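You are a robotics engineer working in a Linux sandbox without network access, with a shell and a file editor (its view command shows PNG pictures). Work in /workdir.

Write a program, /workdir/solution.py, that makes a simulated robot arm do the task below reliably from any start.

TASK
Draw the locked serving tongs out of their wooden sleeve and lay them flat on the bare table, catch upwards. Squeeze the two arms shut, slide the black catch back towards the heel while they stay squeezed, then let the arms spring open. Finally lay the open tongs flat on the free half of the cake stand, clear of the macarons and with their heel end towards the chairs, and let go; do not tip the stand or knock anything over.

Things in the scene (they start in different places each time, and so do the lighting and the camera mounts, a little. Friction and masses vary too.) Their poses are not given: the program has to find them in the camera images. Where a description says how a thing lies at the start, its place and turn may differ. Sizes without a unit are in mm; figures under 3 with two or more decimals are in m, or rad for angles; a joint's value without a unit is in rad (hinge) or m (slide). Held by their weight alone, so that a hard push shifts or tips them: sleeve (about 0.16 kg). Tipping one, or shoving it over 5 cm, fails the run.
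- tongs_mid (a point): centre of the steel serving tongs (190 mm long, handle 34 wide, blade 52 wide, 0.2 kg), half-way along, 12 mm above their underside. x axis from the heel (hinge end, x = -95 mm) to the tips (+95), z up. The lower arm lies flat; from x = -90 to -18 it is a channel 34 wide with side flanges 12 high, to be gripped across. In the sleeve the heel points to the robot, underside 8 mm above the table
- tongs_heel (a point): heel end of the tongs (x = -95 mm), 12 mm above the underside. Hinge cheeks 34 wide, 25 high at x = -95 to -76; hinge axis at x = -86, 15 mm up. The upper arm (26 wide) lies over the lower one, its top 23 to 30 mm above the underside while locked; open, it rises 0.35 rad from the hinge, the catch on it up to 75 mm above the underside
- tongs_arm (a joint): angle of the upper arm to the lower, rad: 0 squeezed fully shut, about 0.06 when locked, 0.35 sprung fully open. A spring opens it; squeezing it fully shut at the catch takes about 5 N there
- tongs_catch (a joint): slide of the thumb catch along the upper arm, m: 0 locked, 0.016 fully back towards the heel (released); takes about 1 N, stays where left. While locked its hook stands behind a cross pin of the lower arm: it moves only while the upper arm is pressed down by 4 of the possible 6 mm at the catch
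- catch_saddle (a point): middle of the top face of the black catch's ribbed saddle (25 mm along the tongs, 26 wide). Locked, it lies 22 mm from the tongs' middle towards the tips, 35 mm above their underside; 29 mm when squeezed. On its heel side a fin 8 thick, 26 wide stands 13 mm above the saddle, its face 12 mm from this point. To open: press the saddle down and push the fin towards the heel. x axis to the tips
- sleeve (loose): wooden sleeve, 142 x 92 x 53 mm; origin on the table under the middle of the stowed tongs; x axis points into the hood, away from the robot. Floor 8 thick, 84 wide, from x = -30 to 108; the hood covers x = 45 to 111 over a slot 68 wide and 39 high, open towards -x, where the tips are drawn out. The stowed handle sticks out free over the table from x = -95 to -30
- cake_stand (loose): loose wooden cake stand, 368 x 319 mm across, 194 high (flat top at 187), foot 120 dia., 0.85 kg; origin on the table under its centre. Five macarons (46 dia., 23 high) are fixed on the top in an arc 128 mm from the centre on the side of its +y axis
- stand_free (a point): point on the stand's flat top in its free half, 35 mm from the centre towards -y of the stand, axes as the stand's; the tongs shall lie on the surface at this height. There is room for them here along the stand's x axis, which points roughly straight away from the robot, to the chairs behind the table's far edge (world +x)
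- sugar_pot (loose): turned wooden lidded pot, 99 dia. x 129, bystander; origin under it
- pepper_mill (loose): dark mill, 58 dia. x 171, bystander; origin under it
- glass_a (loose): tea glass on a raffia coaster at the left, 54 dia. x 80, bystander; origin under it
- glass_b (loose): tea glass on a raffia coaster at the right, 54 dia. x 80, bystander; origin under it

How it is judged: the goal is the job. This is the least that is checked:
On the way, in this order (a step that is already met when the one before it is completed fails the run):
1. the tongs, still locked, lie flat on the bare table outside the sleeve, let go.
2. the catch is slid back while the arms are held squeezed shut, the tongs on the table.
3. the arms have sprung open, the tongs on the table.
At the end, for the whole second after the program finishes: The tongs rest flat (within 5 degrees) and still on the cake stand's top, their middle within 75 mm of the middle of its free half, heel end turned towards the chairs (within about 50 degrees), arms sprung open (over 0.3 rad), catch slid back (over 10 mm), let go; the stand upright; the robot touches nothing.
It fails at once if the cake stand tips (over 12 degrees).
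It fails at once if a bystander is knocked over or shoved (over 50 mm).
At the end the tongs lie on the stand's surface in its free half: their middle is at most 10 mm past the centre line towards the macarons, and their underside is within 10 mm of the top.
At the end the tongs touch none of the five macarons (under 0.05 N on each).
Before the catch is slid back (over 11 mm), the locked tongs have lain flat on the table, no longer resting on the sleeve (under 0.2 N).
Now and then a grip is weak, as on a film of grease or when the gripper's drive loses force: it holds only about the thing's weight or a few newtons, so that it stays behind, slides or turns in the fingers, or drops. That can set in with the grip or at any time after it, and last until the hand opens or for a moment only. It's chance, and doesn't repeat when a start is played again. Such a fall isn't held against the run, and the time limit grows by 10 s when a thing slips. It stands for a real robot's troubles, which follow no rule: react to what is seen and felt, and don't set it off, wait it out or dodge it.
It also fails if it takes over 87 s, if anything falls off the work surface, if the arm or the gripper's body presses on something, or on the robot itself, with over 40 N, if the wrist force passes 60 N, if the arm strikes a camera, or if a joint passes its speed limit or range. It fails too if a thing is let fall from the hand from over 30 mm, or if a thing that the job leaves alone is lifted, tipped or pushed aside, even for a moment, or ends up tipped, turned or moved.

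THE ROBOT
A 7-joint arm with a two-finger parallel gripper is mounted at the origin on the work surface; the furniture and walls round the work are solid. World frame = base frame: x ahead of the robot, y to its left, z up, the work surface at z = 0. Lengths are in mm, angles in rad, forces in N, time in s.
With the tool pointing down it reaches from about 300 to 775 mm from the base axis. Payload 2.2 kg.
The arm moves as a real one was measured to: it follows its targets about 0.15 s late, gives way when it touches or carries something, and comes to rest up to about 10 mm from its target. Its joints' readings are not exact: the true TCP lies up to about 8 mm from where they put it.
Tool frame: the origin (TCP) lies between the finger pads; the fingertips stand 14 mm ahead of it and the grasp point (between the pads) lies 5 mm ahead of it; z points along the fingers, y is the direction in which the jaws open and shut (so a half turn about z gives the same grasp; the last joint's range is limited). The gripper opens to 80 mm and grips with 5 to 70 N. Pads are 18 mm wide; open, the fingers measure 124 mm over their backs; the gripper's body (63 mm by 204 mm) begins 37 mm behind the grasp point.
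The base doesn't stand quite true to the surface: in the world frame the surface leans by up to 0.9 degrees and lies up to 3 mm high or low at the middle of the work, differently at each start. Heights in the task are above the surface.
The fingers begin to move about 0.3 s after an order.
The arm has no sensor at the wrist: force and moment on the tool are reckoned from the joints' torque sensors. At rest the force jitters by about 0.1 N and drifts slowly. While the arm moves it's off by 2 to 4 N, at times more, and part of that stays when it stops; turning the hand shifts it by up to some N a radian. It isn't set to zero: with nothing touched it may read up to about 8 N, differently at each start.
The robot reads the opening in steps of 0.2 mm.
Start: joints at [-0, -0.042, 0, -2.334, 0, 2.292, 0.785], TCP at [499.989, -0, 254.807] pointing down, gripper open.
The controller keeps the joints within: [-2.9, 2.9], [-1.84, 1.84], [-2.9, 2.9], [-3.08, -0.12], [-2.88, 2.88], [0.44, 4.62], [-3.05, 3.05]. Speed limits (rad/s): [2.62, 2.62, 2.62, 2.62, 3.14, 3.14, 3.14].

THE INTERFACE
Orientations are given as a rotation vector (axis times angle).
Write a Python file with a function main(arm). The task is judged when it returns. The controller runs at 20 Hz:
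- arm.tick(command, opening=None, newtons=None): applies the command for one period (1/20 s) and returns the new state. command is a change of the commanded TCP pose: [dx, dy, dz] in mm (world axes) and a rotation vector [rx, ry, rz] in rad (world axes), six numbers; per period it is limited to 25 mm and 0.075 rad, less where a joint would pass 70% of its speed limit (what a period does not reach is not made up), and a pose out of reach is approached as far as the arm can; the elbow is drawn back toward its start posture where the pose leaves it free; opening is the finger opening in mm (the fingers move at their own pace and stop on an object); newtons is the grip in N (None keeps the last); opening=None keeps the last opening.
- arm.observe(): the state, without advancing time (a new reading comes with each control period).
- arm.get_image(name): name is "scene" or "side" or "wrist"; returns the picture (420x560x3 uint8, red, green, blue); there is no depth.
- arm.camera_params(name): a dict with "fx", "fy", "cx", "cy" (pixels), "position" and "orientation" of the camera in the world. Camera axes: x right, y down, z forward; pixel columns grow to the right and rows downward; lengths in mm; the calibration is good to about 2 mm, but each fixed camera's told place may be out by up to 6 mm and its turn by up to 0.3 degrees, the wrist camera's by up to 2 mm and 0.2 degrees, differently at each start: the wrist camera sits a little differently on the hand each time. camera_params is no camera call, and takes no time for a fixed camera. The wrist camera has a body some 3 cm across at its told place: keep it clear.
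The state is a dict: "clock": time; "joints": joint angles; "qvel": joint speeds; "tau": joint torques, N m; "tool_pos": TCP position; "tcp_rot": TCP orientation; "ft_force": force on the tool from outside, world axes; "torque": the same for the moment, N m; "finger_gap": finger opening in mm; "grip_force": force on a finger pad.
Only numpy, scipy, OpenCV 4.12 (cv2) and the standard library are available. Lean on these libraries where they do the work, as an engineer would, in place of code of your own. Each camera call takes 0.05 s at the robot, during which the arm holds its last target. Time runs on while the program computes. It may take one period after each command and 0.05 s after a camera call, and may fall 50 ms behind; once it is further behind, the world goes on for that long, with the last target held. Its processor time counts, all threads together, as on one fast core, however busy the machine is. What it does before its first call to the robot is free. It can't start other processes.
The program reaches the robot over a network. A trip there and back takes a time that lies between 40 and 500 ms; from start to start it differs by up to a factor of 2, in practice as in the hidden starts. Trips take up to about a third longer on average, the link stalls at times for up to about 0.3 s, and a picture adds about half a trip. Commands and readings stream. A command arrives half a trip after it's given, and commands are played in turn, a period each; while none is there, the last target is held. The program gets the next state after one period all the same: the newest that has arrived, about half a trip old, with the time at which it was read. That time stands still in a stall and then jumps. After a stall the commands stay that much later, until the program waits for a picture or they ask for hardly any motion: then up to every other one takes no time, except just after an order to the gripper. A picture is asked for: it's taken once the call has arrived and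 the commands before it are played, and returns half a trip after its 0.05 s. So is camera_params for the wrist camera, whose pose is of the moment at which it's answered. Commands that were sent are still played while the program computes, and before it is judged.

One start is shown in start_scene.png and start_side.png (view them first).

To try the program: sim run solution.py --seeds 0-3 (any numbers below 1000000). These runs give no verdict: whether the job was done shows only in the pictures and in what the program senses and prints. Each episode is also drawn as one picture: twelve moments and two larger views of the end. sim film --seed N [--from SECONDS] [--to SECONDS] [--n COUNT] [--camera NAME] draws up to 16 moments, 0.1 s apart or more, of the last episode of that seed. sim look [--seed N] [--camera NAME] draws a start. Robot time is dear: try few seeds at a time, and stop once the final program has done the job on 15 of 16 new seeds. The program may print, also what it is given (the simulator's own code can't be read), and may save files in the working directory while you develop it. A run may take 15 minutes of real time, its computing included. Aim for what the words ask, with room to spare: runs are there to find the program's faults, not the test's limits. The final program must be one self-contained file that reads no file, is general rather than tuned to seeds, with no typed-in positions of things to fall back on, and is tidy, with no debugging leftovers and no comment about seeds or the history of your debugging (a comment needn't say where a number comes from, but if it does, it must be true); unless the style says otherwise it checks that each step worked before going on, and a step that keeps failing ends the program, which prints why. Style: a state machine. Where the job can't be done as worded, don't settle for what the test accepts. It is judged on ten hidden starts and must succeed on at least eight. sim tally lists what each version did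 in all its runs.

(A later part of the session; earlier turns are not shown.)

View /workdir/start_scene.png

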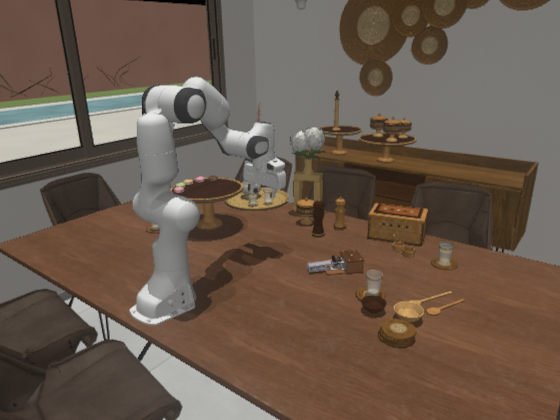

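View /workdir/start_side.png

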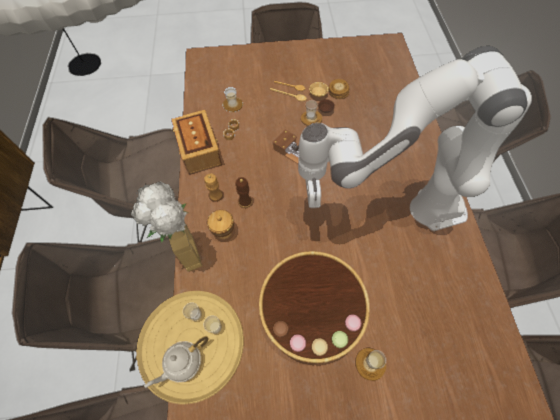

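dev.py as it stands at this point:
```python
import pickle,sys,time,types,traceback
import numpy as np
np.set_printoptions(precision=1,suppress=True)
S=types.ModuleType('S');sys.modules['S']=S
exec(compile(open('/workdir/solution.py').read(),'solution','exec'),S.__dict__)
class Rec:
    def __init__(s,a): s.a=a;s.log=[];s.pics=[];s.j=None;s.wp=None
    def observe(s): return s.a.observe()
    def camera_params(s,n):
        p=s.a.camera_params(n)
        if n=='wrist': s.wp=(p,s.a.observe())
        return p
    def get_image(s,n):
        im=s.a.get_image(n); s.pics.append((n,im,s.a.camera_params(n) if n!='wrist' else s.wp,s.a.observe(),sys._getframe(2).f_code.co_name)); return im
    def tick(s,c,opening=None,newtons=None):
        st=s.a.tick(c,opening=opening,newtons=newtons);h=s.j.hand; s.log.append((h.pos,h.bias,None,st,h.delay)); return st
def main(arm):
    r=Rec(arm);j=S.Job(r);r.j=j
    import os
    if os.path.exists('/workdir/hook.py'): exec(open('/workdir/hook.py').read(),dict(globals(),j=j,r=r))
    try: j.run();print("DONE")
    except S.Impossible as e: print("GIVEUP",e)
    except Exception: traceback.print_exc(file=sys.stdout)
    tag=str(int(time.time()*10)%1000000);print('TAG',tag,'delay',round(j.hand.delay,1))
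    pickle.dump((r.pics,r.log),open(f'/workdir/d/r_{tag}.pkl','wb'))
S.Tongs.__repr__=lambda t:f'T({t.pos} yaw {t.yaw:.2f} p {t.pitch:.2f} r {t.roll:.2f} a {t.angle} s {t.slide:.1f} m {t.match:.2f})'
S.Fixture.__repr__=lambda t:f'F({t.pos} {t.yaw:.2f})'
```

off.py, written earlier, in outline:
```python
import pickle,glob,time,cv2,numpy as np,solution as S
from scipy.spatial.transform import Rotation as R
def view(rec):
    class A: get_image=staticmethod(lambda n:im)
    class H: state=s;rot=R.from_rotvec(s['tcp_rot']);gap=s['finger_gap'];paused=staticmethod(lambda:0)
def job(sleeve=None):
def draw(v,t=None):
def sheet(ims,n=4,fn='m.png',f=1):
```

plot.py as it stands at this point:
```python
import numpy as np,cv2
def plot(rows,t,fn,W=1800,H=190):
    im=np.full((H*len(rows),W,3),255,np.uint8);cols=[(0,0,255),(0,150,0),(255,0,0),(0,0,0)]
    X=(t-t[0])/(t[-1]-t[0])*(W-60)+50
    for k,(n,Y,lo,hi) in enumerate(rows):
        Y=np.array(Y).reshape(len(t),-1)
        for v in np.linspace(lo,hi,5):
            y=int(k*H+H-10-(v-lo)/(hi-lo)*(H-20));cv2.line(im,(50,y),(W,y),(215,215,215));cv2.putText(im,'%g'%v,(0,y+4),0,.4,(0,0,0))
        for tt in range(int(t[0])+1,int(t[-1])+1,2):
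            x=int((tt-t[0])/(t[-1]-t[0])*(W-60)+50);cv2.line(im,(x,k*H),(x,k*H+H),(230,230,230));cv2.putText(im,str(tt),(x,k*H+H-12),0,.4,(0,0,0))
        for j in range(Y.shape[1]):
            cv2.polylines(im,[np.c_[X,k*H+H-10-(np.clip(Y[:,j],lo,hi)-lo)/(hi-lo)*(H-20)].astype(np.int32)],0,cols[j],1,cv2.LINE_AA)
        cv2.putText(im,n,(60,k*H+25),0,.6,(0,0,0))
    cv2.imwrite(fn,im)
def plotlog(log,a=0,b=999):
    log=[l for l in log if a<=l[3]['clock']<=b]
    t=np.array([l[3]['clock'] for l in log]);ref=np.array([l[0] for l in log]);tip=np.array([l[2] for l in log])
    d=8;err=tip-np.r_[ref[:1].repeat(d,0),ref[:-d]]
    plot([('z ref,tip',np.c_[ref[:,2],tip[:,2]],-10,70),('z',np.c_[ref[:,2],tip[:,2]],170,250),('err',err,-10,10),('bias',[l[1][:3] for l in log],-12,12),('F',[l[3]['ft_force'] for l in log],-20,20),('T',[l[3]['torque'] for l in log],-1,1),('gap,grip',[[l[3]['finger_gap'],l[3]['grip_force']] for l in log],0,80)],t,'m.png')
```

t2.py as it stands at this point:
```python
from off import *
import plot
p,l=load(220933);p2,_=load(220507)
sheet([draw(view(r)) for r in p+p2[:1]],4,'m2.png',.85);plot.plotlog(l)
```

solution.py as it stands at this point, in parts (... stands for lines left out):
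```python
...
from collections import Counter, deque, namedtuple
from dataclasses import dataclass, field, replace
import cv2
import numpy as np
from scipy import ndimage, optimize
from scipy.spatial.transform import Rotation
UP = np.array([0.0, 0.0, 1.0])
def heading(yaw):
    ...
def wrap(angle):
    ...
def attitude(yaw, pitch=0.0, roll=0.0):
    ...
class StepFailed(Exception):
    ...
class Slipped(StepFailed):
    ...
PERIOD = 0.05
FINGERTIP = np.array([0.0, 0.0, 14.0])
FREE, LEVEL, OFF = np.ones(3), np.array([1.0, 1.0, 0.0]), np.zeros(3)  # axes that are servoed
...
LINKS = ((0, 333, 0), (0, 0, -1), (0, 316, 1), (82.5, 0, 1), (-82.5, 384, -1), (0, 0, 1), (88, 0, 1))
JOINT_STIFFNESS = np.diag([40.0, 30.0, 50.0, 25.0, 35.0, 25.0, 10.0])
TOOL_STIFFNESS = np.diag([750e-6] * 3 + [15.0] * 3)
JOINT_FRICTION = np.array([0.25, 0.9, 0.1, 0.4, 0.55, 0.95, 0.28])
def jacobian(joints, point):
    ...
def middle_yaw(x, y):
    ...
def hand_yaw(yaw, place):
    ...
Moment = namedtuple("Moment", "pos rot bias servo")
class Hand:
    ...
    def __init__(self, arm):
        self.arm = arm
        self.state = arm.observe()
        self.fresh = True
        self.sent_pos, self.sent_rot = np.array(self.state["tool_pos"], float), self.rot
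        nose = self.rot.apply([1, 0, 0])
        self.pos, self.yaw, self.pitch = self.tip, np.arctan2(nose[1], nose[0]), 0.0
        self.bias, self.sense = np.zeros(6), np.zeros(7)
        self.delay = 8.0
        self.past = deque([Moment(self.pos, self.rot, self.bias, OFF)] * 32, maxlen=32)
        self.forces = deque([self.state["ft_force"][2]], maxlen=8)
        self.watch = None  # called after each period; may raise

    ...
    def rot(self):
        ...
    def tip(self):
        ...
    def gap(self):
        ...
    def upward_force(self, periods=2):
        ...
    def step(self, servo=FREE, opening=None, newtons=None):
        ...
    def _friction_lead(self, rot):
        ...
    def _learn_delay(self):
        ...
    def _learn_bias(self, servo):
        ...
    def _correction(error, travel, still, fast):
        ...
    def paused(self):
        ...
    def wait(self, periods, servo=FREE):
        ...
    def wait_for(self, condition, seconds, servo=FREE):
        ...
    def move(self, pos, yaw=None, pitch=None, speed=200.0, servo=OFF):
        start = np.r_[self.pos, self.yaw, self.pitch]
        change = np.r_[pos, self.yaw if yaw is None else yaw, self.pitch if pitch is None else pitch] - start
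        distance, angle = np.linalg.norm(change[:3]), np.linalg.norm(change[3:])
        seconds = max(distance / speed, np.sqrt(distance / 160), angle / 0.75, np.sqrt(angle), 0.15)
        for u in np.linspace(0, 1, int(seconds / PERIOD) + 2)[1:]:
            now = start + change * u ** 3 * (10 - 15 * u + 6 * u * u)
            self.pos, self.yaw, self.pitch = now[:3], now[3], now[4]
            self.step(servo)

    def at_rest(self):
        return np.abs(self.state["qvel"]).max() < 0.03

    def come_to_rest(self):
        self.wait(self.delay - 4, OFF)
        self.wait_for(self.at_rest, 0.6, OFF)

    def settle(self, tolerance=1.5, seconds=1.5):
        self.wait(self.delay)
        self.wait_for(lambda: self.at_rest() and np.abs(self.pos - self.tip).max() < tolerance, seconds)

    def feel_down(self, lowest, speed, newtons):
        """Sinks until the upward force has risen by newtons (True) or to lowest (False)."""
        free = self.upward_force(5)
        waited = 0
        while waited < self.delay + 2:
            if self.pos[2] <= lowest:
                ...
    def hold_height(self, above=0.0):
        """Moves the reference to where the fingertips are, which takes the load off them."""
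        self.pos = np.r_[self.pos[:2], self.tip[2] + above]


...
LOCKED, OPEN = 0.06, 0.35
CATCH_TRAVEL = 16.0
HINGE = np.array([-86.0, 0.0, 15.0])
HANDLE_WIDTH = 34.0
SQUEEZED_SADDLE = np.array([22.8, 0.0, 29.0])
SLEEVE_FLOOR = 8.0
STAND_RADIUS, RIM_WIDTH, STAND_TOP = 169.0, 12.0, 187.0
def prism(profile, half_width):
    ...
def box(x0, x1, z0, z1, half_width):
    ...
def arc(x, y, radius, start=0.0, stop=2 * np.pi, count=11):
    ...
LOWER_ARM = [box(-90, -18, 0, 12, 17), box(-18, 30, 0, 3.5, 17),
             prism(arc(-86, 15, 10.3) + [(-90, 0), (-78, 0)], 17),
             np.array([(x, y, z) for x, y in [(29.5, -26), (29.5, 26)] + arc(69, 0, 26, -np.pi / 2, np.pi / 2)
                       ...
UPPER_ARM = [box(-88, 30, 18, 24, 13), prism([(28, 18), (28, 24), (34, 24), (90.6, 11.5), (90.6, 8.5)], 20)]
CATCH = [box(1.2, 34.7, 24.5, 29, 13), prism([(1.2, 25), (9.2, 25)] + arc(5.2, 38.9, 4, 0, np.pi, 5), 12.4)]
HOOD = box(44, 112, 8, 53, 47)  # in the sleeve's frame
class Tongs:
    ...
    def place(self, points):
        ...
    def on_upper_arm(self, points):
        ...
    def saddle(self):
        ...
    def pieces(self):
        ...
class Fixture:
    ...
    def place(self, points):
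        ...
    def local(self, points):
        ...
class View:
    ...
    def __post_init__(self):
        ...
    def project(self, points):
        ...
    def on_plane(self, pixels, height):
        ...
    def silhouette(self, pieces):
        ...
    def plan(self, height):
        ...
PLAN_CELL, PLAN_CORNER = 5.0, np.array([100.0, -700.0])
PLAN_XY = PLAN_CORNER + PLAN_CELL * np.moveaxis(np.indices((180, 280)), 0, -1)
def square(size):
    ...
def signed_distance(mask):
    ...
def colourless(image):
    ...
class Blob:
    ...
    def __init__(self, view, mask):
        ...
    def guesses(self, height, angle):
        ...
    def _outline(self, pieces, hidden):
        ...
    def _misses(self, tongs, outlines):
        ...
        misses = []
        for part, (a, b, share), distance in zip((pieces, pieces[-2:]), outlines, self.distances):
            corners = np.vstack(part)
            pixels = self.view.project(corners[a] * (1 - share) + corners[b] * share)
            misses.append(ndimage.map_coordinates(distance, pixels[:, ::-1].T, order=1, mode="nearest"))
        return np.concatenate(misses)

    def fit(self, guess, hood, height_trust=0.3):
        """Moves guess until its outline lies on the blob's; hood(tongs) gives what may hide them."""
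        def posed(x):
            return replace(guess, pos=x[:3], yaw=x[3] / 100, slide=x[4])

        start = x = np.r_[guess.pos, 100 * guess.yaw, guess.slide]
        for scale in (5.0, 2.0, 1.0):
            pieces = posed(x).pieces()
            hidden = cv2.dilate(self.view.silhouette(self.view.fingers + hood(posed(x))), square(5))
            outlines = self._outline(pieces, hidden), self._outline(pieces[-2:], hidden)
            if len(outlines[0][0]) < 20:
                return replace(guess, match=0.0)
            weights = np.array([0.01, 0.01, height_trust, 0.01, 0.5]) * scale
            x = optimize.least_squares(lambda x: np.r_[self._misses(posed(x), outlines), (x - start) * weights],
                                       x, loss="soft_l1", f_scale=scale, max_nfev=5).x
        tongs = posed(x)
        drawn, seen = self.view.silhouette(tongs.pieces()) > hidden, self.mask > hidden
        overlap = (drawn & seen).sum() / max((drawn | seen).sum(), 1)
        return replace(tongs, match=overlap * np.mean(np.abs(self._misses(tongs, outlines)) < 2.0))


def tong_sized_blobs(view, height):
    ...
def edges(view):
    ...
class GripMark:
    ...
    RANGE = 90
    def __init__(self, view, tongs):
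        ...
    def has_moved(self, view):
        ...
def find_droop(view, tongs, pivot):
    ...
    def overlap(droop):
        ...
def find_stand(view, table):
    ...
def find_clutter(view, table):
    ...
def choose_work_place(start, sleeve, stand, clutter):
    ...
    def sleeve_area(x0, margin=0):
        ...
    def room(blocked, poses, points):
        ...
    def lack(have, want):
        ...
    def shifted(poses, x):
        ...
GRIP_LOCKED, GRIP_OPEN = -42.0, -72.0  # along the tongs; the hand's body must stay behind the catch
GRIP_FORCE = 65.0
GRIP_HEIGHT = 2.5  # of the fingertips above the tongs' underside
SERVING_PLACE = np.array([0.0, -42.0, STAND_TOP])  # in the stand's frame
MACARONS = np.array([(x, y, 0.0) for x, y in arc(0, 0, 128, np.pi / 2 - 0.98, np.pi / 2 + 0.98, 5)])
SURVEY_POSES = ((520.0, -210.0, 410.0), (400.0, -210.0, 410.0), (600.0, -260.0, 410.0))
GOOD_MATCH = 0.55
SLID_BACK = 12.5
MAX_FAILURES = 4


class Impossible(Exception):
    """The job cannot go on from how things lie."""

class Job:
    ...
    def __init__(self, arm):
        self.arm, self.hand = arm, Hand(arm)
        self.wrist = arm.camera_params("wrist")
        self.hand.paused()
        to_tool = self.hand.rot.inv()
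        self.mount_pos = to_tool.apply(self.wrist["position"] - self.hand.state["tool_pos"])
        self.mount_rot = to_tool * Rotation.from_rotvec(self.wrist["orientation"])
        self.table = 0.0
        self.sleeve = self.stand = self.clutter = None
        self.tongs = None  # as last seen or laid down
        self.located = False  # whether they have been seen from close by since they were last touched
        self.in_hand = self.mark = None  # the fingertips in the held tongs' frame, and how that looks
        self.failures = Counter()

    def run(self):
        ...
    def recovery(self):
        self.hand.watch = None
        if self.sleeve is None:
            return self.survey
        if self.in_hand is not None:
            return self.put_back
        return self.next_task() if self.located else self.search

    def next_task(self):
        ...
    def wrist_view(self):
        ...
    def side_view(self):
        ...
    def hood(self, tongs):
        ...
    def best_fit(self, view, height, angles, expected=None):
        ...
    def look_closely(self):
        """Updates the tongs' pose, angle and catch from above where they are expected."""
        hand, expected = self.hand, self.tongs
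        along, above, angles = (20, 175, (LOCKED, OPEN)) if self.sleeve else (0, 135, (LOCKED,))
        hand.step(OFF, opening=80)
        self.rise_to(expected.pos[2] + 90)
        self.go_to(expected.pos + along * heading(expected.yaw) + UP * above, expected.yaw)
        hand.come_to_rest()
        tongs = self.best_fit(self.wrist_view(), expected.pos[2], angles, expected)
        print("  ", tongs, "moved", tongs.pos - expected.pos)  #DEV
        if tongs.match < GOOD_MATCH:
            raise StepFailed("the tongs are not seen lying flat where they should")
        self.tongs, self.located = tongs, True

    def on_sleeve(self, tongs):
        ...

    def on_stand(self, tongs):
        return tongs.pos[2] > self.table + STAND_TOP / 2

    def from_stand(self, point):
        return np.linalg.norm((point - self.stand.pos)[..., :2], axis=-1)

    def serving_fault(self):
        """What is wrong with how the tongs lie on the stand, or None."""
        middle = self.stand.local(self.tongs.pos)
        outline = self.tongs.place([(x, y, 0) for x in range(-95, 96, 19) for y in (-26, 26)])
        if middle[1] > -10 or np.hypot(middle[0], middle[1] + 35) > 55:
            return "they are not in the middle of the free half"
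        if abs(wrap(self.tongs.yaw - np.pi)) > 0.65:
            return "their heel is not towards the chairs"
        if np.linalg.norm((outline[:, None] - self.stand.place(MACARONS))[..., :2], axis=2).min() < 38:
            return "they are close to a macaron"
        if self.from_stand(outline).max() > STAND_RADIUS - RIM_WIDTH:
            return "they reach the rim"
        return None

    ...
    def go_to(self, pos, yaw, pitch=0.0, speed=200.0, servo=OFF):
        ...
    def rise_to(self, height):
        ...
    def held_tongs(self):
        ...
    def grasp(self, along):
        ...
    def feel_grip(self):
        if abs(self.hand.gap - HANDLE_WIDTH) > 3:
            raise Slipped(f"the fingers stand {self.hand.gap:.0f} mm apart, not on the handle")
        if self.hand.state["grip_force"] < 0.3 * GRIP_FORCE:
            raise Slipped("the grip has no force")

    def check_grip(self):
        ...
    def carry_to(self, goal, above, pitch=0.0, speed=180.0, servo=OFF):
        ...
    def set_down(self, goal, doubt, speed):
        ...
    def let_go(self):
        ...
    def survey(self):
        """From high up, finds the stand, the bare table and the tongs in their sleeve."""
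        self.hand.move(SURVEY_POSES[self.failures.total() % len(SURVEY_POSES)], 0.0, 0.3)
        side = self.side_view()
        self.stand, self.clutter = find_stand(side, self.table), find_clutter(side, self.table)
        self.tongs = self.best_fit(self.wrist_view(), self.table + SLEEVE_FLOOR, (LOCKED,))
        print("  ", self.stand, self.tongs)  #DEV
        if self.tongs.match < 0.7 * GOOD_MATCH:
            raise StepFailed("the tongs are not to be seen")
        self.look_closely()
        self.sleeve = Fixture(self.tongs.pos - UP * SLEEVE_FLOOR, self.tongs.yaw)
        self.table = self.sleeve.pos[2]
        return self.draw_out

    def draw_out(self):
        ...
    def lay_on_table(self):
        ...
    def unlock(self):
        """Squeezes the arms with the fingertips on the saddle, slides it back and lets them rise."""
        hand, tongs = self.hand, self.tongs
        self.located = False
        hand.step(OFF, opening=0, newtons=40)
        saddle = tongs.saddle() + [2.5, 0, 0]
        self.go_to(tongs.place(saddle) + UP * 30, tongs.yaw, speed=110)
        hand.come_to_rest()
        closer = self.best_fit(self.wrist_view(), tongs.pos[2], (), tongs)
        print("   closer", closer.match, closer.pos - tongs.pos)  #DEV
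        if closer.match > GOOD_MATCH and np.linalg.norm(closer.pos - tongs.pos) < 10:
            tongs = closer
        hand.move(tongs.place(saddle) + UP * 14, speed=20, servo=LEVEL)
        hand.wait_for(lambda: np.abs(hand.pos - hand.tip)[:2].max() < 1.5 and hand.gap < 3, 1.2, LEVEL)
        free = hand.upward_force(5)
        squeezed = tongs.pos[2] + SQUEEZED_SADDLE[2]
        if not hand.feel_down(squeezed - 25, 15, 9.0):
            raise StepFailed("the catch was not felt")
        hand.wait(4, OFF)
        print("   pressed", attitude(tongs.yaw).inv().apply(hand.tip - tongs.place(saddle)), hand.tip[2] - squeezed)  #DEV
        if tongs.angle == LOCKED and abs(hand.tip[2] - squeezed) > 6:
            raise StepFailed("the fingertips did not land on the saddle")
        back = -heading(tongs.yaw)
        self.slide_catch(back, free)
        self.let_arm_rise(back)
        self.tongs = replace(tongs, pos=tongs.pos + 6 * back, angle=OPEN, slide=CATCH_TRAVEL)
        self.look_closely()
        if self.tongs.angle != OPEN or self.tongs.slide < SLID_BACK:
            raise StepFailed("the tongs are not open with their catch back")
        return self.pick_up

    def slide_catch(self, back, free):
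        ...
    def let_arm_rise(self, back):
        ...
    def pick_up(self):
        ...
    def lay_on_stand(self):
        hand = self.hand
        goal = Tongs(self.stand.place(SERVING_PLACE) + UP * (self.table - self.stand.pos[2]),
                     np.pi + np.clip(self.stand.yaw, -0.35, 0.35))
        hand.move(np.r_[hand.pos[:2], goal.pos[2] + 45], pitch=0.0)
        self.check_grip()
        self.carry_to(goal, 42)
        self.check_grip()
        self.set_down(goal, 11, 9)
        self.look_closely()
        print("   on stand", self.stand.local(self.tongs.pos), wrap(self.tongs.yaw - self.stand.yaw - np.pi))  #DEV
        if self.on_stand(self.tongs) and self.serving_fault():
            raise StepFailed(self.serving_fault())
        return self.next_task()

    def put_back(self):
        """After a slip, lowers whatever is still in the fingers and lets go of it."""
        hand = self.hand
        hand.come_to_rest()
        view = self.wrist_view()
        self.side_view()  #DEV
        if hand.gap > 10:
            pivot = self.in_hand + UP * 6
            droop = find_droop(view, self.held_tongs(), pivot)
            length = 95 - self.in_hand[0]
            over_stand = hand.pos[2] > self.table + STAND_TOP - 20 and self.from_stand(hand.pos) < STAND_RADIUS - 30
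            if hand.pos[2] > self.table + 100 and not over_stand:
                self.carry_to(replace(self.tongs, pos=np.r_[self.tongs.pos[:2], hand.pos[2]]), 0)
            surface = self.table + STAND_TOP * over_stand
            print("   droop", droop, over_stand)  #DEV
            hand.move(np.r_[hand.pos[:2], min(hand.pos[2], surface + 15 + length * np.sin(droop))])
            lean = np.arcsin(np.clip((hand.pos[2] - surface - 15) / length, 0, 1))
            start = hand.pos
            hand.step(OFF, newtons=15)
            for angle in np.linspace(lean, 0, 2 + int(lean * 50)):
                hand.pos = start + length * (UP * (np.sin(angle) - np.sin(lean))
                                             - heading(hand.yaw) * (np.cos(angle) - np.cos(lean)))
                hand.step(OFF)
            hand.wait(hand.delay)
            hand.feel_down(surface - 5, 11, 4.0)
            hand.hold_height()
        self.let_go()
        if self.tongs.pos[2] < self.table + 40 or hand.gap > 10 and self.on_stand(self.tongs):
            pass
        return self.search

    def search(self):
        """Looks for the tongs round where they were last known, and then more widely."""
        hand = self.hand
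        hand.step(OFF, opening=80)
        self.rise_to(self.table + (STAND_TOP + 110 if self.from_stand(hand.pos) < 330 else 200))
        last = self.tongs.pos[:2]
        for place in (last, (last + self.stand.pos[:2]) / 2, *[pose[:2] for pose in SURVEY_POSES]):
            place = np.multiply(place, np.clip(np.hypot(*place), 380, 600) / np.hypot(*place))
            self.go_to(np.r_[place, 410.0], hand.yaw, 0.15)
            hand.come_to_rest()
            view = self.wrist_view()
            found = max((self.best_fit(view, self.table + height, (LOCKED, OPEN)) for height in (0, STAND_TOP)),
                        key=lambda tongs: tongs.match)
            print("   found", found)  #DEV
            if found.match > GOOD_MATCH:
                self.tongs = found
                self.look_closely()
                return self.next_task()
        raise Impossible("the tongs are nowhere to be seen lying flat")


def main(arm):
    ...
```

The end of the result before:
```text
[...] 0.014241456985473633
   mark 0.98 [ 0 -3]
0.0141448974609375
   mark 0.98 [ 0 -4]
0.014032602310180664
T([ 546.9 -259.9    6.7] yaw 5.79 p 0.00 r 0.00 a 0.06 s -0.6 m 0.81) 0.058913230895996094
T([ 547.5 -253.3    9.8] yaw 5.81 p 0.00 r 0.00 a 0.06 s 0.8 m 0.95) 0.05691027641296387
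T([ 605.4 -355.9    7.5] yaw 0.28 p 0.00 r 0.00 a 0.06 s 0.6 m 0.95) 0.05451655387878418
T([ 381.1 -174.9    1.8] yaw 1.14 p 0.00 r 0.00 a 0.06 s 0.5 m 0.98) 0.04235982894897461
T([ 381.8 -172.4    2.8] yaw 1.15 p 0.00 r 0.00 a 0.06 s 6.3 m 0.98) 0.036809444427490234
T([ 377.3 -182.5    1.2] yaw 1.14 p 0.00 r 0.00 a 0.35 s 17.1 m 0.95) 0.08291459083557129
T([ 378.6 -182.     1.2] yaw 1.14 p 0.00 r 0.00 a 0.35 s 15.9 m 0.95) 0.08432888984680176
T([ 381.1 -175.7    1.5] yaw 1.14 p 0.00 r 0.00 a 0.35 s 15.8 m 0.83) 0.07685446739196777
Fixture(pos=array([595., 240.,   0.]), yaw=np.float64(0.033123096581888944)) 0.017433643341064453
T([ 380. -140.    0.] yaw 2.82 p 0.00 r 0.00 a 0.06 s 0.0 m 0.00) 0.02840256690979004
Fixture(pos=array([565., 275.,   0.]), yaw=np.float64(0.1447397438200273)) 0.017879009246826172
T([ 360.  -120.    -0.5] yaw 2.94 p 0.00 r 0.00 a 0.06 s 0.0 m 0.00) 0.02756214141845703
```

```bash
cd /workdir; sim run dev.py --seeds 2-6
```

```text
seed 2: ran (73.12 s, 0.33 s of it while the program computed)
  peaks (forces smoothed over 0.04 s; joint_speed as a share of its limit): {'wrist_N': 14.5, 'joint_speed': 0.39}
  printed:
      0.2 s  survey
       F([615. 230.   0.] -0.29) T([ 638.7 -296.2    8.3] yaw 0.06 p 0.00 r 0.00 a 0.06 s 0.5 m 0.96)
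       T([ 636.7 -290.9    6.1] yaw 0.07 p 0.00 r 0.00 a 0.06 s 1.2 m 0.96) moved [-2.   5.3 -2.2]
      5.6 s  draw_out
       grasped [ 1.4 -0.4  0.1] 33.74 63.570728566289745
       mark 0.96 [ 1 -4]
     13.1 s  lay_on_table
       goal T([ 440.  -160.    -1.9] yaw 2.85 p 0.00 r 0.00 a 0.06 s 0.0 m 0.00)
       mark 0.89 [ 1 -5]
       set down [ 0.7 -0.1  0.2]
       T([ 444.1 -166.5   -2.2] yaw 2.92 p 0.00 r 0.00 a 0.06 s 0.4 m 0.97) moved [ 3.4 -6.4 -0.5]
     24.9 s  unlock
       closer 0.976901621300703 [-0.   3.  -0.9]
       pressed [-2.3  0.1 -5.5] 1.023786975461043
       slid 21.394983989961315 [20.7 -5.4 -0.1] 12.865254464559005
       T([ 454.6 -169.    -2.7] yaw 2.92 p 0.00 r 0.00 a 0.35 s 16.0 m 0.93) moved [ 4.7 -4.2  0.3]
     36.5 s  pick_up
       grasped [-0.3  0.   0.8] 33.499 65.01820479228627
       mark 0.71 [  8 -41]
             pick_up failed: the tongs have shifted in the fingers
     44.3 s  put_back
       droop 0.13478260869565217 False
     48.9 s  search
       found T([ 453.7 -176.9   -1.1] yaw 2.90 p 0.00 r 0.00 a 0.35 s 16.3 m 0.96)
       T([ 454.5 -168.6   -1.4] yaw 2.92 p 0.00 r 0.00 a 0.35 s 15.4 m 0.91) moved [ 0.8  8.3 -0.3]
     54.5 s  pick_up
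       grasped [ 1.  -0.2  0.4] 33.499 64.98875704302918
       mark 0.99 [ 0 -4]
     60.7 s  lay_on_stand
       mark 0.99 [ 0 -3]
       mark 0.97 [ 0 -3]
       set down [0.2 0.2 5.8]
       T([605.6 189.9 191.3] yaw 2.84 p 0.00 r 0.00 a 0.35 s 14.0 m 0.90) moved [ 2.5 -0.1  0.4]
       on stand [  2.6 -41.1 191.3] -0.004474156800762685
    DONE
    TAG 224595 delay 12.2
seed 3: ran (53.92 s, 0.17 s of it while the program computed)
  peaks (forces smoothed over 0.04 s; joint_speed as a share of its limit): {'wrist_N': 15.95, 'joint_speed': 0.4}
  printed:
      0.1 s  survey
       F([565. 275.   0.] 0.14) T([ 604.7 -356.1    6.5] yaw 0.28 p 0.00 r 0.00 a 0.06 s 0.7 m 0.96)
       T([ 600.9 -350.5    6.2] yaw 0.29 p 0.00 r 0.00 a 0.06 s 0.9 m 0.92) moved [-3.7  5.6 -0.4]
      5.2 s  draw_out
       grasped [ 0.8 -0.4  0. ] 33.74 57.29131044162089
       mark 0.92 [ 0 -2]
     12.3 s  lay_on_table
       goal T([ 360.  -120.    -1.8] yaw 2.94 p 0.00 r 0.00 a 0.06 s 0.0 m 0.00)
       mark 0.9 [ 1 -4]
       set down [ 0.6 -0.  -1.3]
       T([ 362.4 -126.8   -4.5] yaw 3.00 p 0.00 r 0.00 a 0.06 s -0.4 m 0.97) moved [ 1.8 -6.8 -1.3]
     23.2 s  unlock
       closer 0.9841896181292757 [-0.   3.4 -2.4]
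       pressed [-2.6  0.  -5.9] 0.6231731227896162
       slid 22.182456000641118 [21.7 -5.   0.2] 13.504494735666713
       T([ 373.3 -130.    -5.1] yaw 3.00 p 0.00 r 0.00 a 0.35 s 15.3 m 0.90) moved [ 5.  -5.8  1.8]
     34.3 s  pick_up
       grasped [ 0.2 -0.1  0.7] 33.499 64.99959022155963
       mark 0.97 [ 0 -4]
     41.5 s  lay_on_stand
       mark 0.97 [ 0 -4]
       mark 0.97 [ 0 -4]
       set down [0.1 0.2 3.4]
       T([573.3 232.9 187.7] yaw -3.00 p 0.00 r 0.00 a 0.35 s 14.1 m 0.87) moved [ 2.1 -0.7 -0.9]
       on stand [  2.2 -42.9 187.7] -0.00678589416374642
    DONE
    TAG 224370 delay 11.4
seed 4: ran (72.4 s, 0.37 s of it while the program computed)
  peaks (forces smoothed over 0.04 s; joint_speed as a share of its limit): {'wrist_N': 18.18, 'joint_speed': 0.38}
  printed:
      0.2 s  survey
       F([630. 155.   0.] -0.30) T([ 597.  -319.1    8.4] yaw 6.06 p 0.00 r 0.00 a 0.06 s 0.2 m 0.97)
       T([ 592.9 -312.    11. ] yaw 6.07 p 0.00 r 0.00 a 0.06 s 0.2 m 0.91) moved [-4.1  7.1  2.6]
      5.6 s  draw_out
       grasped [ 0.9 -0.5 -0.3] 33.74 64.25054585227002
       mark 0.98 [ 0 -2]
     13.1 s  lay_on_table
       goal T([ 420. -220.    3.] yaw 2.49 p 0.00 r 0.00 a 0.06 s 0.0 m 0.00)
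       mark 0.96 [ 0 -4]
       set down [-0.3  0.3  2.3]
       T([ 423.1 -226.3    4.4] yaw 2.54 p 0.00 r 0.00 a 0.06 s 0.4 m 0.94) moved [ 3.4 -6.6 -0.9]
     24.0 s  unlock
       closer 0.9677128118693409 [ 0.5  3.1 -1.1]
       pressed [-4.   0.2 -4.1] 2.3305690819788936
       slid 21.835988555692715 [ 18.5 -11.6  -0.2] 15.611354588827238
       T([ 434.5 -231.6    2.2] yaw 2.54 p 0.00 r 0.00 a 0.35 s 16.8 m 0.92) moved [ 5.8 -5.1 -1.1]
     35.8 s  pick_up
       grasped [-1.4 -2.5  2.5] 33.499 64.98758536232344
             pick_up failed: the grip has no force
     42.8 s  put_back
       droop 0.13478260869565217 False
     47.4 s  search
       found T([ 432.1 -239.3    3.4] yaw 2.53 p 0.00 r 0.00 a 0.06 s 29.4 m 0.85)
       T([ 434.6 -230.1    3.2] yaw 2.53 p 0.00 r 0.00 a 0.35 s 16.6 m 0.93) moved [ 2.5  9.2 -0.2]
     53.4 s  pick_up
       grasped [ 2.6 -0.8  3.6] 33.499 64.76301867660368
       mark 0.95 [ 0 -4]
     59.6 s  lay_on_stand
       mark 0.96 [ 0 -3]
       mark 0.93 [ 0 -3]
       set down [ 0.3  0.4 -1.2]
       T([617.5 115.3 189. ] yaw 2.84 p 0.00 r 0.00 a 0.35 s 15.8 m 0.91) moved [-0.3  0.   0.2]
       on stand [ -0.1 -41.6 189. ] -0.0046980331817261245
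    DONE
    TAG 224587 delay 11.1
seed 5: ran (51.79 s, 0.2 s of it while the program computed)
  peaks (forces smoothed over 0.04 s; joint_speed as a share of its limit): {'wrist_N': 14.27, 'joint_speed': 0.47}
  printed:
      0.1 s  survey
       F([595. 165.   0.] -0.51) T([ 504.3 -161.6    6.9] yaw 6.12 p 0.00 r 0.00 a 0.06 s 0.6 m 0.96)
       T([ 506.3 -152.3    5. ] yaw 6.13 p 0.00 r 0.00 a 0.06 s 1.6 m 0.94) moved [ 2.   9.3 -1.8]
      4.5 s  draw_out
       grasped [ 1.   0.2 -0.2] 33.74 63.87261909703167
       mark 0.98 [ 1 -2]
     11.3 s  lay_on_table
       goal T([ 300. -280.   -3.] yaw 1.94 p 0.00 r 0.00 a 0.06 s 0.0 m 0.00)
       mark 0.97 [ 0 -4]
       set down [ 0.9 -0.7 -2.1]
       T([ 301.7 -288.7   -5.1] yaw 2.00 p 0.00 r 0.00 a 0.06 s 0.6 m 0.97) moved [ 0.8 -8.  -0. ]
     21.6 s  unlock
       closer 0.9770373615900184 [ 1.1  2.6 -0.5]
       pressed [-2.8 -0.1 -5. ] 1.4864785731531072
       slid 21.960848504986533 [ 12.3 -18.5  -0.1] 13.71311803540749
       T([ 310.  -297.2   -5.5] yaw 2.00 p 0.00 r 0.00 a 0.35 s 16.8 m 0.95) moved [ 4.6 -5.6  0.1]
     32.3 s  pick_up
       grasped [-0.1  0.1  0.6] 33.499 64.90426150441635
       mark 0.99 [ 0 -4]
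     39.7 s  lay_on_stand
       mark 0.99 [ 0 -3]
       mark 0.98 [ 0 -3]
       set down [-0.4 -0.1  5.1]
       T([576.  127.4 188.9] yaw 2.80 p 0.00 r 0.00 a 0.35 s 15.1 m 0.92) moved [ 1.7 -0.8 -0.3]
       on stand [  1.6 -42.1 188.9] 0.1620903521884527
    DONE
    TAG 224366 delay 9.3
seed 6: ran (55.26 s, 0.12 s of it while the program computed)
  peaks (forces smoothed over 0.04 s; joint_speed as a share of its limit): {'wrist_N': 16.98, 'joint_speed': 0.39}
  printed:
      0.1 s  survey
       F([530. 320.   0.] 0.05) T([ 653.9 -175.9    8.1] yaw 6.04 p 0.00 r 0.00 a 0.06 s 0.3 m 0.95)
       T([ 654.8 -171.2   11.5] yaw 6.05 p 0.00 r 0.00 a 0.06 s 0.4 m 0.94) moved [1.  4.7 3.4]
      4.9 s  draw_out
       grasped [ 1.3  0.1 -0.1] 33.74 61.09306104448967
       mark 0.98 [ 1 -2]
     11.9 s  lay_on_table
       goal T([ 480.  -100.     3.5] yaw 2.84 p 0.00 r 0.00 a 0.06 s 0.0 m 0.00)
       mark 0.96 [ 0 -4]
       set down [-1.7  0.6  1.2]
       T([ 485.2 -104.9    5.4] yaw 2.90 p 0.00 r 0.00 a 0.06 s 0.5 m 0.96) moved [ 6.9 -5.5  0.7]
     23.4 s  unlock
       closer 0.9694638068261633 [-0.5  3.2 -0.3]
       pressed [-4.1  0.2 -7.7] -1.2025650575154856
       slid 21.301660131457243 [20.7 -5.2 -0.1] 15.44109522798505
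       T([ 496.8 -106.8    4.4] yaw 2.90 p 0.00 r 0.00 a 0.35 s 17.0 m 0.92) moved [ 6.3 -3.7 -0.8]
     35.0 s  pick_up
       grasped [-0.1  0.2 -1. ] 33.499 64.79295475772233
       mark 0.99 [ 0 -5]
     42.5 s  lay_on_stand
       mark 0.99 [ 0 -4]
       mark 0.99 [ 0 -4]
       set down [-0.1 -0.4  2.5]
       T([534.3 278.2 193.8] yaw -3.09 p 0.00 r 0.00 a 0.35 s 16.1 m 0.92) moved [2.2 0.5 0.7]
       on stand [  2.1 -42.  193.8] -0.0006123432649038918
    DONE
    TAG 224875 delay 12.3
seed 2 drawn, picture: /workdir/pics/film_11_2.png
seed 3 drawn, picture: /workdir/pics/film_11_3.png
seed 4 drawn, picture: /workdir/pics/film_11_4.png
seed 5 drawn, picture: /workdir/pics/film_11_5.png
seed 6 drawn, picture: /workdir/pics/film_11_6.png
5 run
```

```bash
cd /workdir; cat > t2.py <<'E'
from off import *
import plot
p,l=load(224587);p2,l2=load(224595)
sheet([draw(view(r)) for r in p2[9:13]+p[9:13]],4,'m2.png',.85);plot.plotlog(l,10,62)
for x in l:
    s=x[3]
    if 16<s['clock']<23 and int(s['clock']*20)%6==0: print(round(s['clock'],1),R.from_rotvec(s['tcp_rot']).as_euler('ZYX')*100,x[1][3:]*100,s['finger_gap'])
print([(round(x[3]['clock'],2),round(x[3]['grip_force'],1)) for x in l if 41<x[3]['clock']<46][::2])
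E
python3 t2.py
```

View /workdir/m2.png

View /workdir/m.png

```text
16.2 [ 165.2    0.6 -314. ] [-1.  -0.2  0.7] 33.74
16.5 [ 199.6    0.4 -313.9] [-1.  -0.2  0.7] 33.74
16.8 [ 224.8    0.2 -314. ] [-1.  -0.2  0.7] 33.74
16.8 [ 225.4    0.2 -314. ] [-1.  -0.2  0.7] 33.74
17.1 [ 242.3    0.1 -314.1] [-1.  -0.2  0.7] 33.74
18.0 [ 250.2    0.1 -313.9] [-1.  -0.2  0.7] 33.74
18.3 [ 249.1   -0.7 -313.1] [-0.7 -0.5  0.4] 33.74
18.6 [ 248.2   -1.2 -313.3] [-0.3 -0.8  0.9] 33.74
18.9 [ 248.2   -1.1 -313.9] [-0.1 -0.6  1.2] 33.74
19.2 [ 248.7   -1.3 -314. ] [-0.  -0.6  1.3] 33.74
19.5 [ 248.9   -1.5 -314. ] [ 0.1 -0.7  1.3] 33.74
19.8 [ 249.    -1.5 -314.1] [ 0.1 -0.7  1.3] 33.74
20.1 [249.   -1.5 314.1] [ 0.1 -0.7  1.3] 33.74
20.4 [248.9  -1.5 314.1] [ 0.  -0.7  1.3] 33.74
20.7 [ 248.5   -1.6 -314. ] [ 0.  -0.7  1.3] 33.74
21.0 [249.7  -0.9 313.4] [ 0.  -0.7  1.3] 34.463
21.3 [249.9  -0.9 313.1] [ 0.  -0.7  1.3] 61.696
21.6 [250.   -1.  312.8] [ 0.  -0.7  1.3] 79.771
21.9 [250.   -0.9 312.8] [ 0.  -0.7  1.3] 80.012
22.2 [249.9   0.5 313.4] [ 0.  -0.7  1.3] 80.012
22.5 [250.    0.6 313.9] [ 0.  -0.7  1.3] 80.012
[(41.04, 3.0), (41.17, 3.1), (41.28, 3.1), (41.37, 3.1), (41.48, 2.2), (41.58, 1.5), (41.67, 1.3), (41.77, 1.2), (42.41, 65.0), (42.52, 65.0), (42.58, 65.0), (42.67, 65.0), (42.8, 18.6), (42.88, 17.0), (42.99, 17.0), (43.12, 17.0), (43.21, 17.0), (44.2, 65.0), (44.27, 65.0), (44.34, 65.0), (44.5, 65.0), (44.58, 65.0), (44.62, 15.0), (44.72, 15.0), (44.89, 15.0), (44.98, 15.0), (45.07, 15.0), (45.15, 15.0), (45.29, 15.0), (45.37, 15.0), (45.45, 15.0), (45.58, 15.0), (45.67, 15.0), (45.8, 15.0), (45.9, 15.0)]
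```

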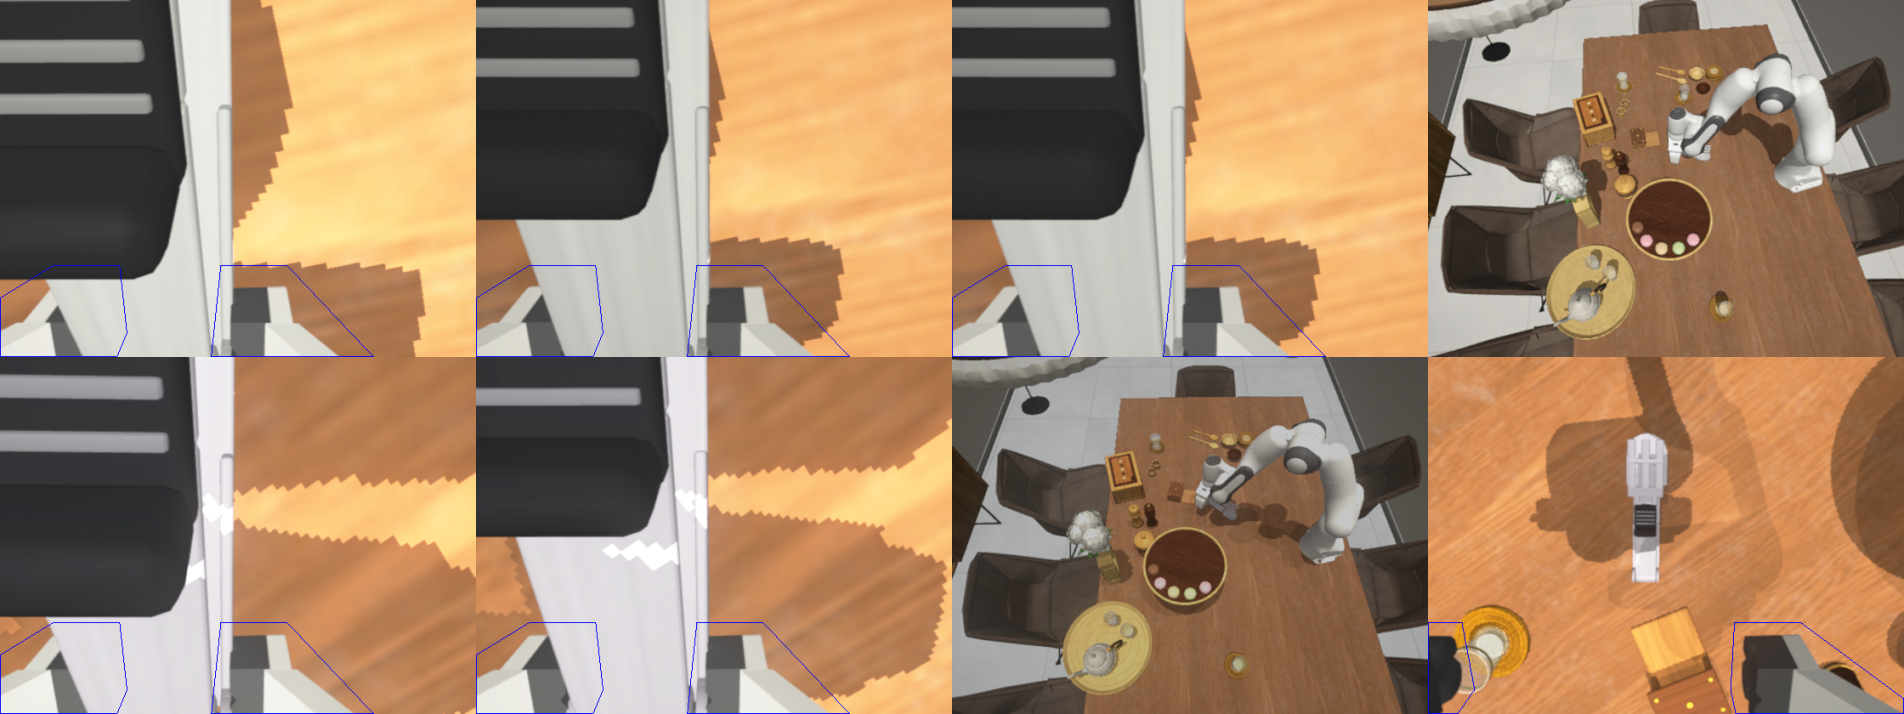

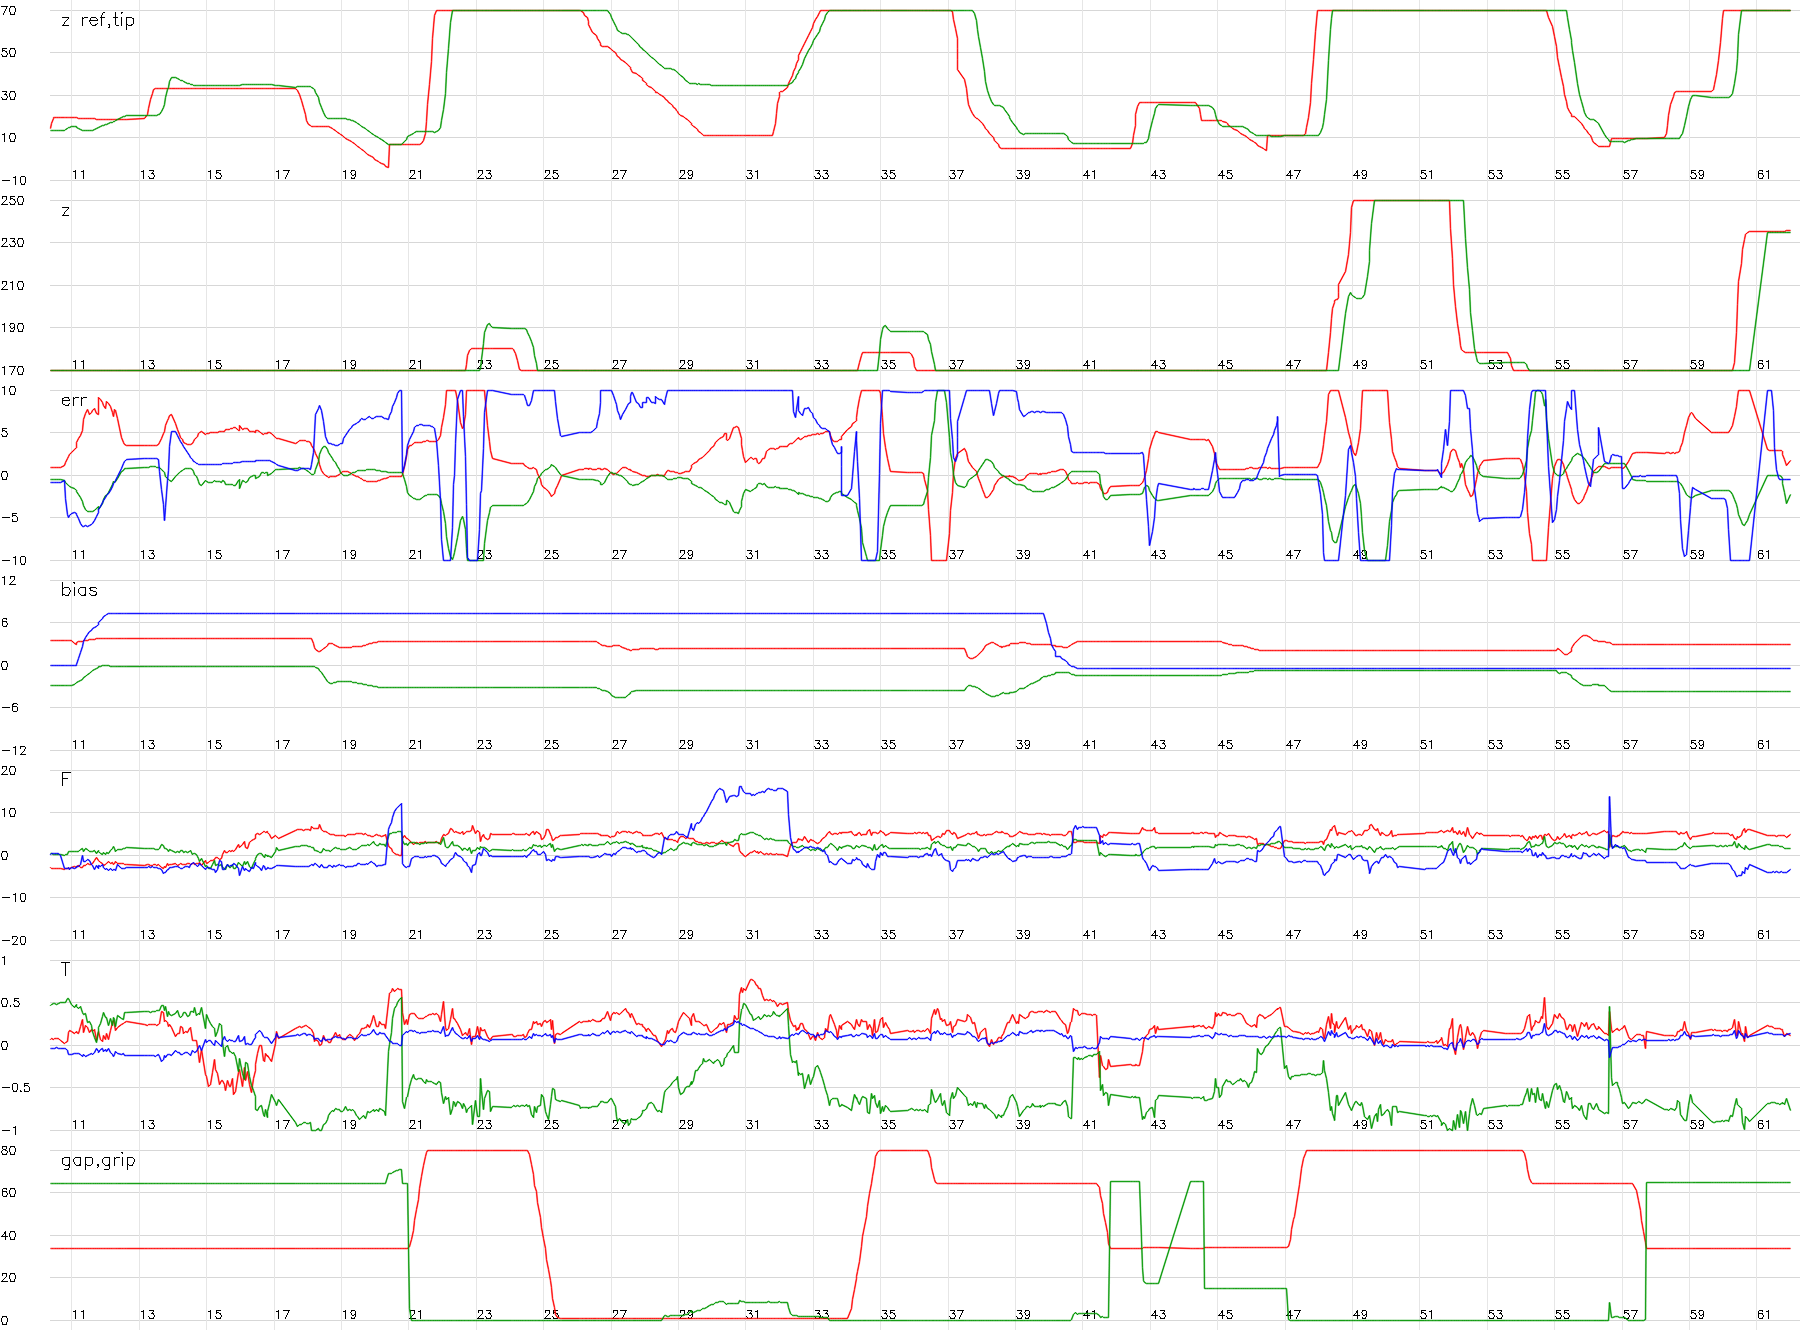

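```bash
cd /workdir; python3 - <<'E'
s=open('solution.py').read()
def rep(a,b):
    global s
    assert s.count(a)==1,(s.count(a),a)
    s=s.replace(a,b)
rep('''        for u in np.linspace(0, 1, int(seconds / PERIOD) + 2)[1:]:
            now = start + change * u ** 3 * (10 - 15 * u + 6 * u * u)
            self.pos, self.yaw, self.pitch = now[:3], now[3], now[4]
            self.step(servo)
''','''        # A height bias belongs to one place and load, so a long move lets it fade.
        fading = self.bias * [0, 0, distance > 70, 0, 0, 0]
        times = np.linspace(0, 1, int(seconds / PERIOD) + 2)
        for share in np.diff(times ** 3 * (10 - 15 * times + 6 * times ** 2)):
            self.bias = self.bias - fading * share
            self._advance(change * share, servo)
        self.stride = np.zeros(5)

    def _advance(self, stride, servo):
        self.stride = stride
        self.pos, self.yaw, self.pitch = self.pos + stride[:3], self.yaw + stride[3], self.pitch + stride[4]
        self.step(servo)

    def brake(self):
        """Ends an interrupted move softly."""
        for share in (0.75, 0.65, 0.5, 0.0):
            self._advance(self.stride * share, OFF)
''')
rep("        self.delay = 8.0\n","        self.stride = np.zeros(5)\n        self.delay = 8.0\n")
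rep('''        """Moves the reference to where the fingertips are, which takes the load off them."""
        self.pos = np.r_[self.pos[:2], self.tip[2] + above]
''','''        """After a touch, takes back what was ordered since, which takes the load off."""
        ordered = self.past[-round(self.delay) - 2].pos[2]
        self.bias = self.bias + np.r_[0, 0, np.clip(ordered - self.tip[2], -4, 2), 0, 0, 0]
        self.pos = np.r_[self.pos[:2], self.tip[2] + above]
''')
rep('''    def settle(self, tolerance=1.5, seconds=1.5):
        self.wait(self.delay)
        self.wait_for(lambda: self.at_rest() and np.abs(self.pos - self.tip).max() < tolerance, seconds)

''','')
rep('''        return replace(tongs, match=overlap *''','''        if not -5 < tongs.slide < (CATCH_TRAVEL + 5 if tongs.angle == OPEN else CATCH_TRAVEL - 2):
            return replace(tongs, match=0.0)
        return replace(tongs, match=overlap *''')
rep("def fit(self, guess, hood, height_trust=0.3):","def fit(self, guess, hood):")
rep("height_trust, 0.01, 0.5]","0.3, 0.01, 1.0]")
rep("SLID_BACK = 12.5","SLID_BACK = 12.0")
rep("< 0.3 * GRIP_FORCE","< 0.5 * GRIP_FORCE")
rep('''        self.tongs, self.located = tongs, True
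''','''        if self.felt is not None and np.all(np.abs(tongs.pos - self.felt) < [80, 80, 7]):
            tongs.pos[2] = self.felt[2]
        self.tongs, self.located = tongs, True
''')
rep('''        self.in_hand = self.mark = None''','''        self.felt = None  # a point of the table whose height is known by touch
        self.in_hand = self.mark = None''')
rep('''        back = -heading(tongs.yaw)
''','''        if tongs.angle == LOCKED:
            self.felt = hand.tip - UP * SQUEEZED_SADDLE[2]
        back = -heading(tongs.yaw)
''')
rep("tongs.saddle() + [2.5, 0, 0]","tongs.saddle() + [4, 0, 0]")
rep('''        self.hand.watch = None
        if self.sleeve is None:''','''        self.hand.watch = None
        self.hand.brake()
        if self.sleeve is None:''')
i=s.index('    def put_back(self):');j=s.index('    def search(self):')
s=s[:i]+'''    def put_back(self):
        """After a slip, lays down whatever is still in the fingers and finds the tongs again."""
        hand = self.hand
        origin = self.tongs
        hand.come_to_rest()
        view = self.wrist_view()
        self.side_view()  #DEV
        if hand.gap < 10:
            self.let_go()
            if hand.pos[2] < origin.pos[2] + 70:
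                self.tongs.pos[2] = origin.pos[2]
            return self.search
        droop = find_droop(view, self.held_tongs(), self.in_hand + UP * 6)
        high = hand.pos[2] > self.table + STAND_TOP - 10
        over_stand = high and self.from_stand(hand.pos) < STAND_RADIUS - 20
        print("   droop", droop, over_stand, hand.pos)  #DEV
        if over_stand:
            self.carry_to(self.serving_pose(), 42)
        elif high and np.linalg.norm((self.held_tongs().pos - origin.pos)[:2]) > 30:
            self.carry_to(origin, hand.pos[2] - origin.pos[2])
        self.lower_drooping(self.table + STAND_TOP if over_stand else min(origin.pos[2], self.table + 4), droop)
        self.let_go()
        self.look_closely()
        return self.next_task()

    def lower_drooping(self, surface, droop):
        """Lands the hanging tips, then swings the heel down round them with a light grip."""
        hand = self.hand
        length, clear = 95 - self.in_hand[0], surface + 14
        hand.move(np.r_[hand.pos[:2], min(hand.pos[2], clear + length * np.sin(droop))])
        hand.step(OFF, newtons=20)
        start, lean = hand.pos, np.arcsin(np.clip((hand.pos[2] - clear) / length, 0, 1))
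        for angle in np.linspace(lean, 0, 2 + int(lean * 40)):
            hand.pos = start + length * (UP * (np.sin(angle) - np.sin(lean))
                                         - heading(hand.yaw) * (np.cos(angle) - np.cos(lean)))
            hand.step(OFF)
        hand.wait(hand.delay - 3, OFF)
        if hand.feel_down(surface - 8, 11, 4.0):
            hand.hold_height()

'''+s[j:]
rep('''        goal = Tongs(self.stand.place(SERVING_PLACE) + UP * (self.table - self.stand.pos[2]),
                     np.pi + np.clip(self.stand.yaw, -0.35, 0.35))
''','''        goal = self.serving_pose()
''')
rep('''    def serving_fault(self):''','''    def serving_pose(self):
        return Tongs(self.stand.place(SERVING_PLACE), np.pi + np.clip(self.stand.yaw, -0.35, 0.35))

    def serving_fault(self):''')
rep('''        self.table = self.sleeve.pos[2]
''','''        self.table = self.stand.pos[2] = self.sleeve.pos[2]
''')
open('solution.py','w').write(s)
E
cat > inject.py <<'E'
# development only: fault injection. FAULTS maps a stand/sleeve-independent key to (state, ticks after entry, kind)
import os,json
plans=json.load(open('/workdir/faults.json'))
key=str(int(round(j.arm.camera_params('side')['position'][0]*10)))
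plan=plans[int(key)%len(plans)] if isinstance(plans,list) else plans.get(key)
print('FAULT',key,plan)
tick=r.tick;st={'n':None,'done':False,'on':0,'N':65}
name,after,kind=plan
def wrapstate(f):
    def g():
        if not st['done'] and st['n'] is None: st['n']=0
        return f()
    g.__name__=f.__name__;return g
setattr(j,name,wrapstate(getattr(j,name)))
def t(c,opening=None,newtons=None):
    if st['n'] is not None and not st['done']:
        st['n']+=1
        if st['n']==after:
            print('  INJECT',kind,j.hand.pos);st['on']=1
            if kind=='drop': opening=40
            else: newtons=5
        elif st['on']:
            st['on']+=1
            if kind=='drop' and st['on']==8: opening=0;st['done']=True
            elif kind=='moment' and st['on']==12: newtons=65;st['done']=True
            elif opening: st['done']=True
            elif kind!='drop': newtons=5
    s=tick(c,opening=opening,newtons=newtons)
    return s
r.tick=t
E
python3 - <<'E'
import pickle,glob
for t in (224595,224370,224587,224366,224875): print(t,int(round(pickle.load(open(f'/workdir/d/r_{t}.pkl','rb'))[0][0][2]['position'][0]*10)))
E
```

```text
224595 6471
224370 6080
224587 6461
224366 6568
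224875 6448
```

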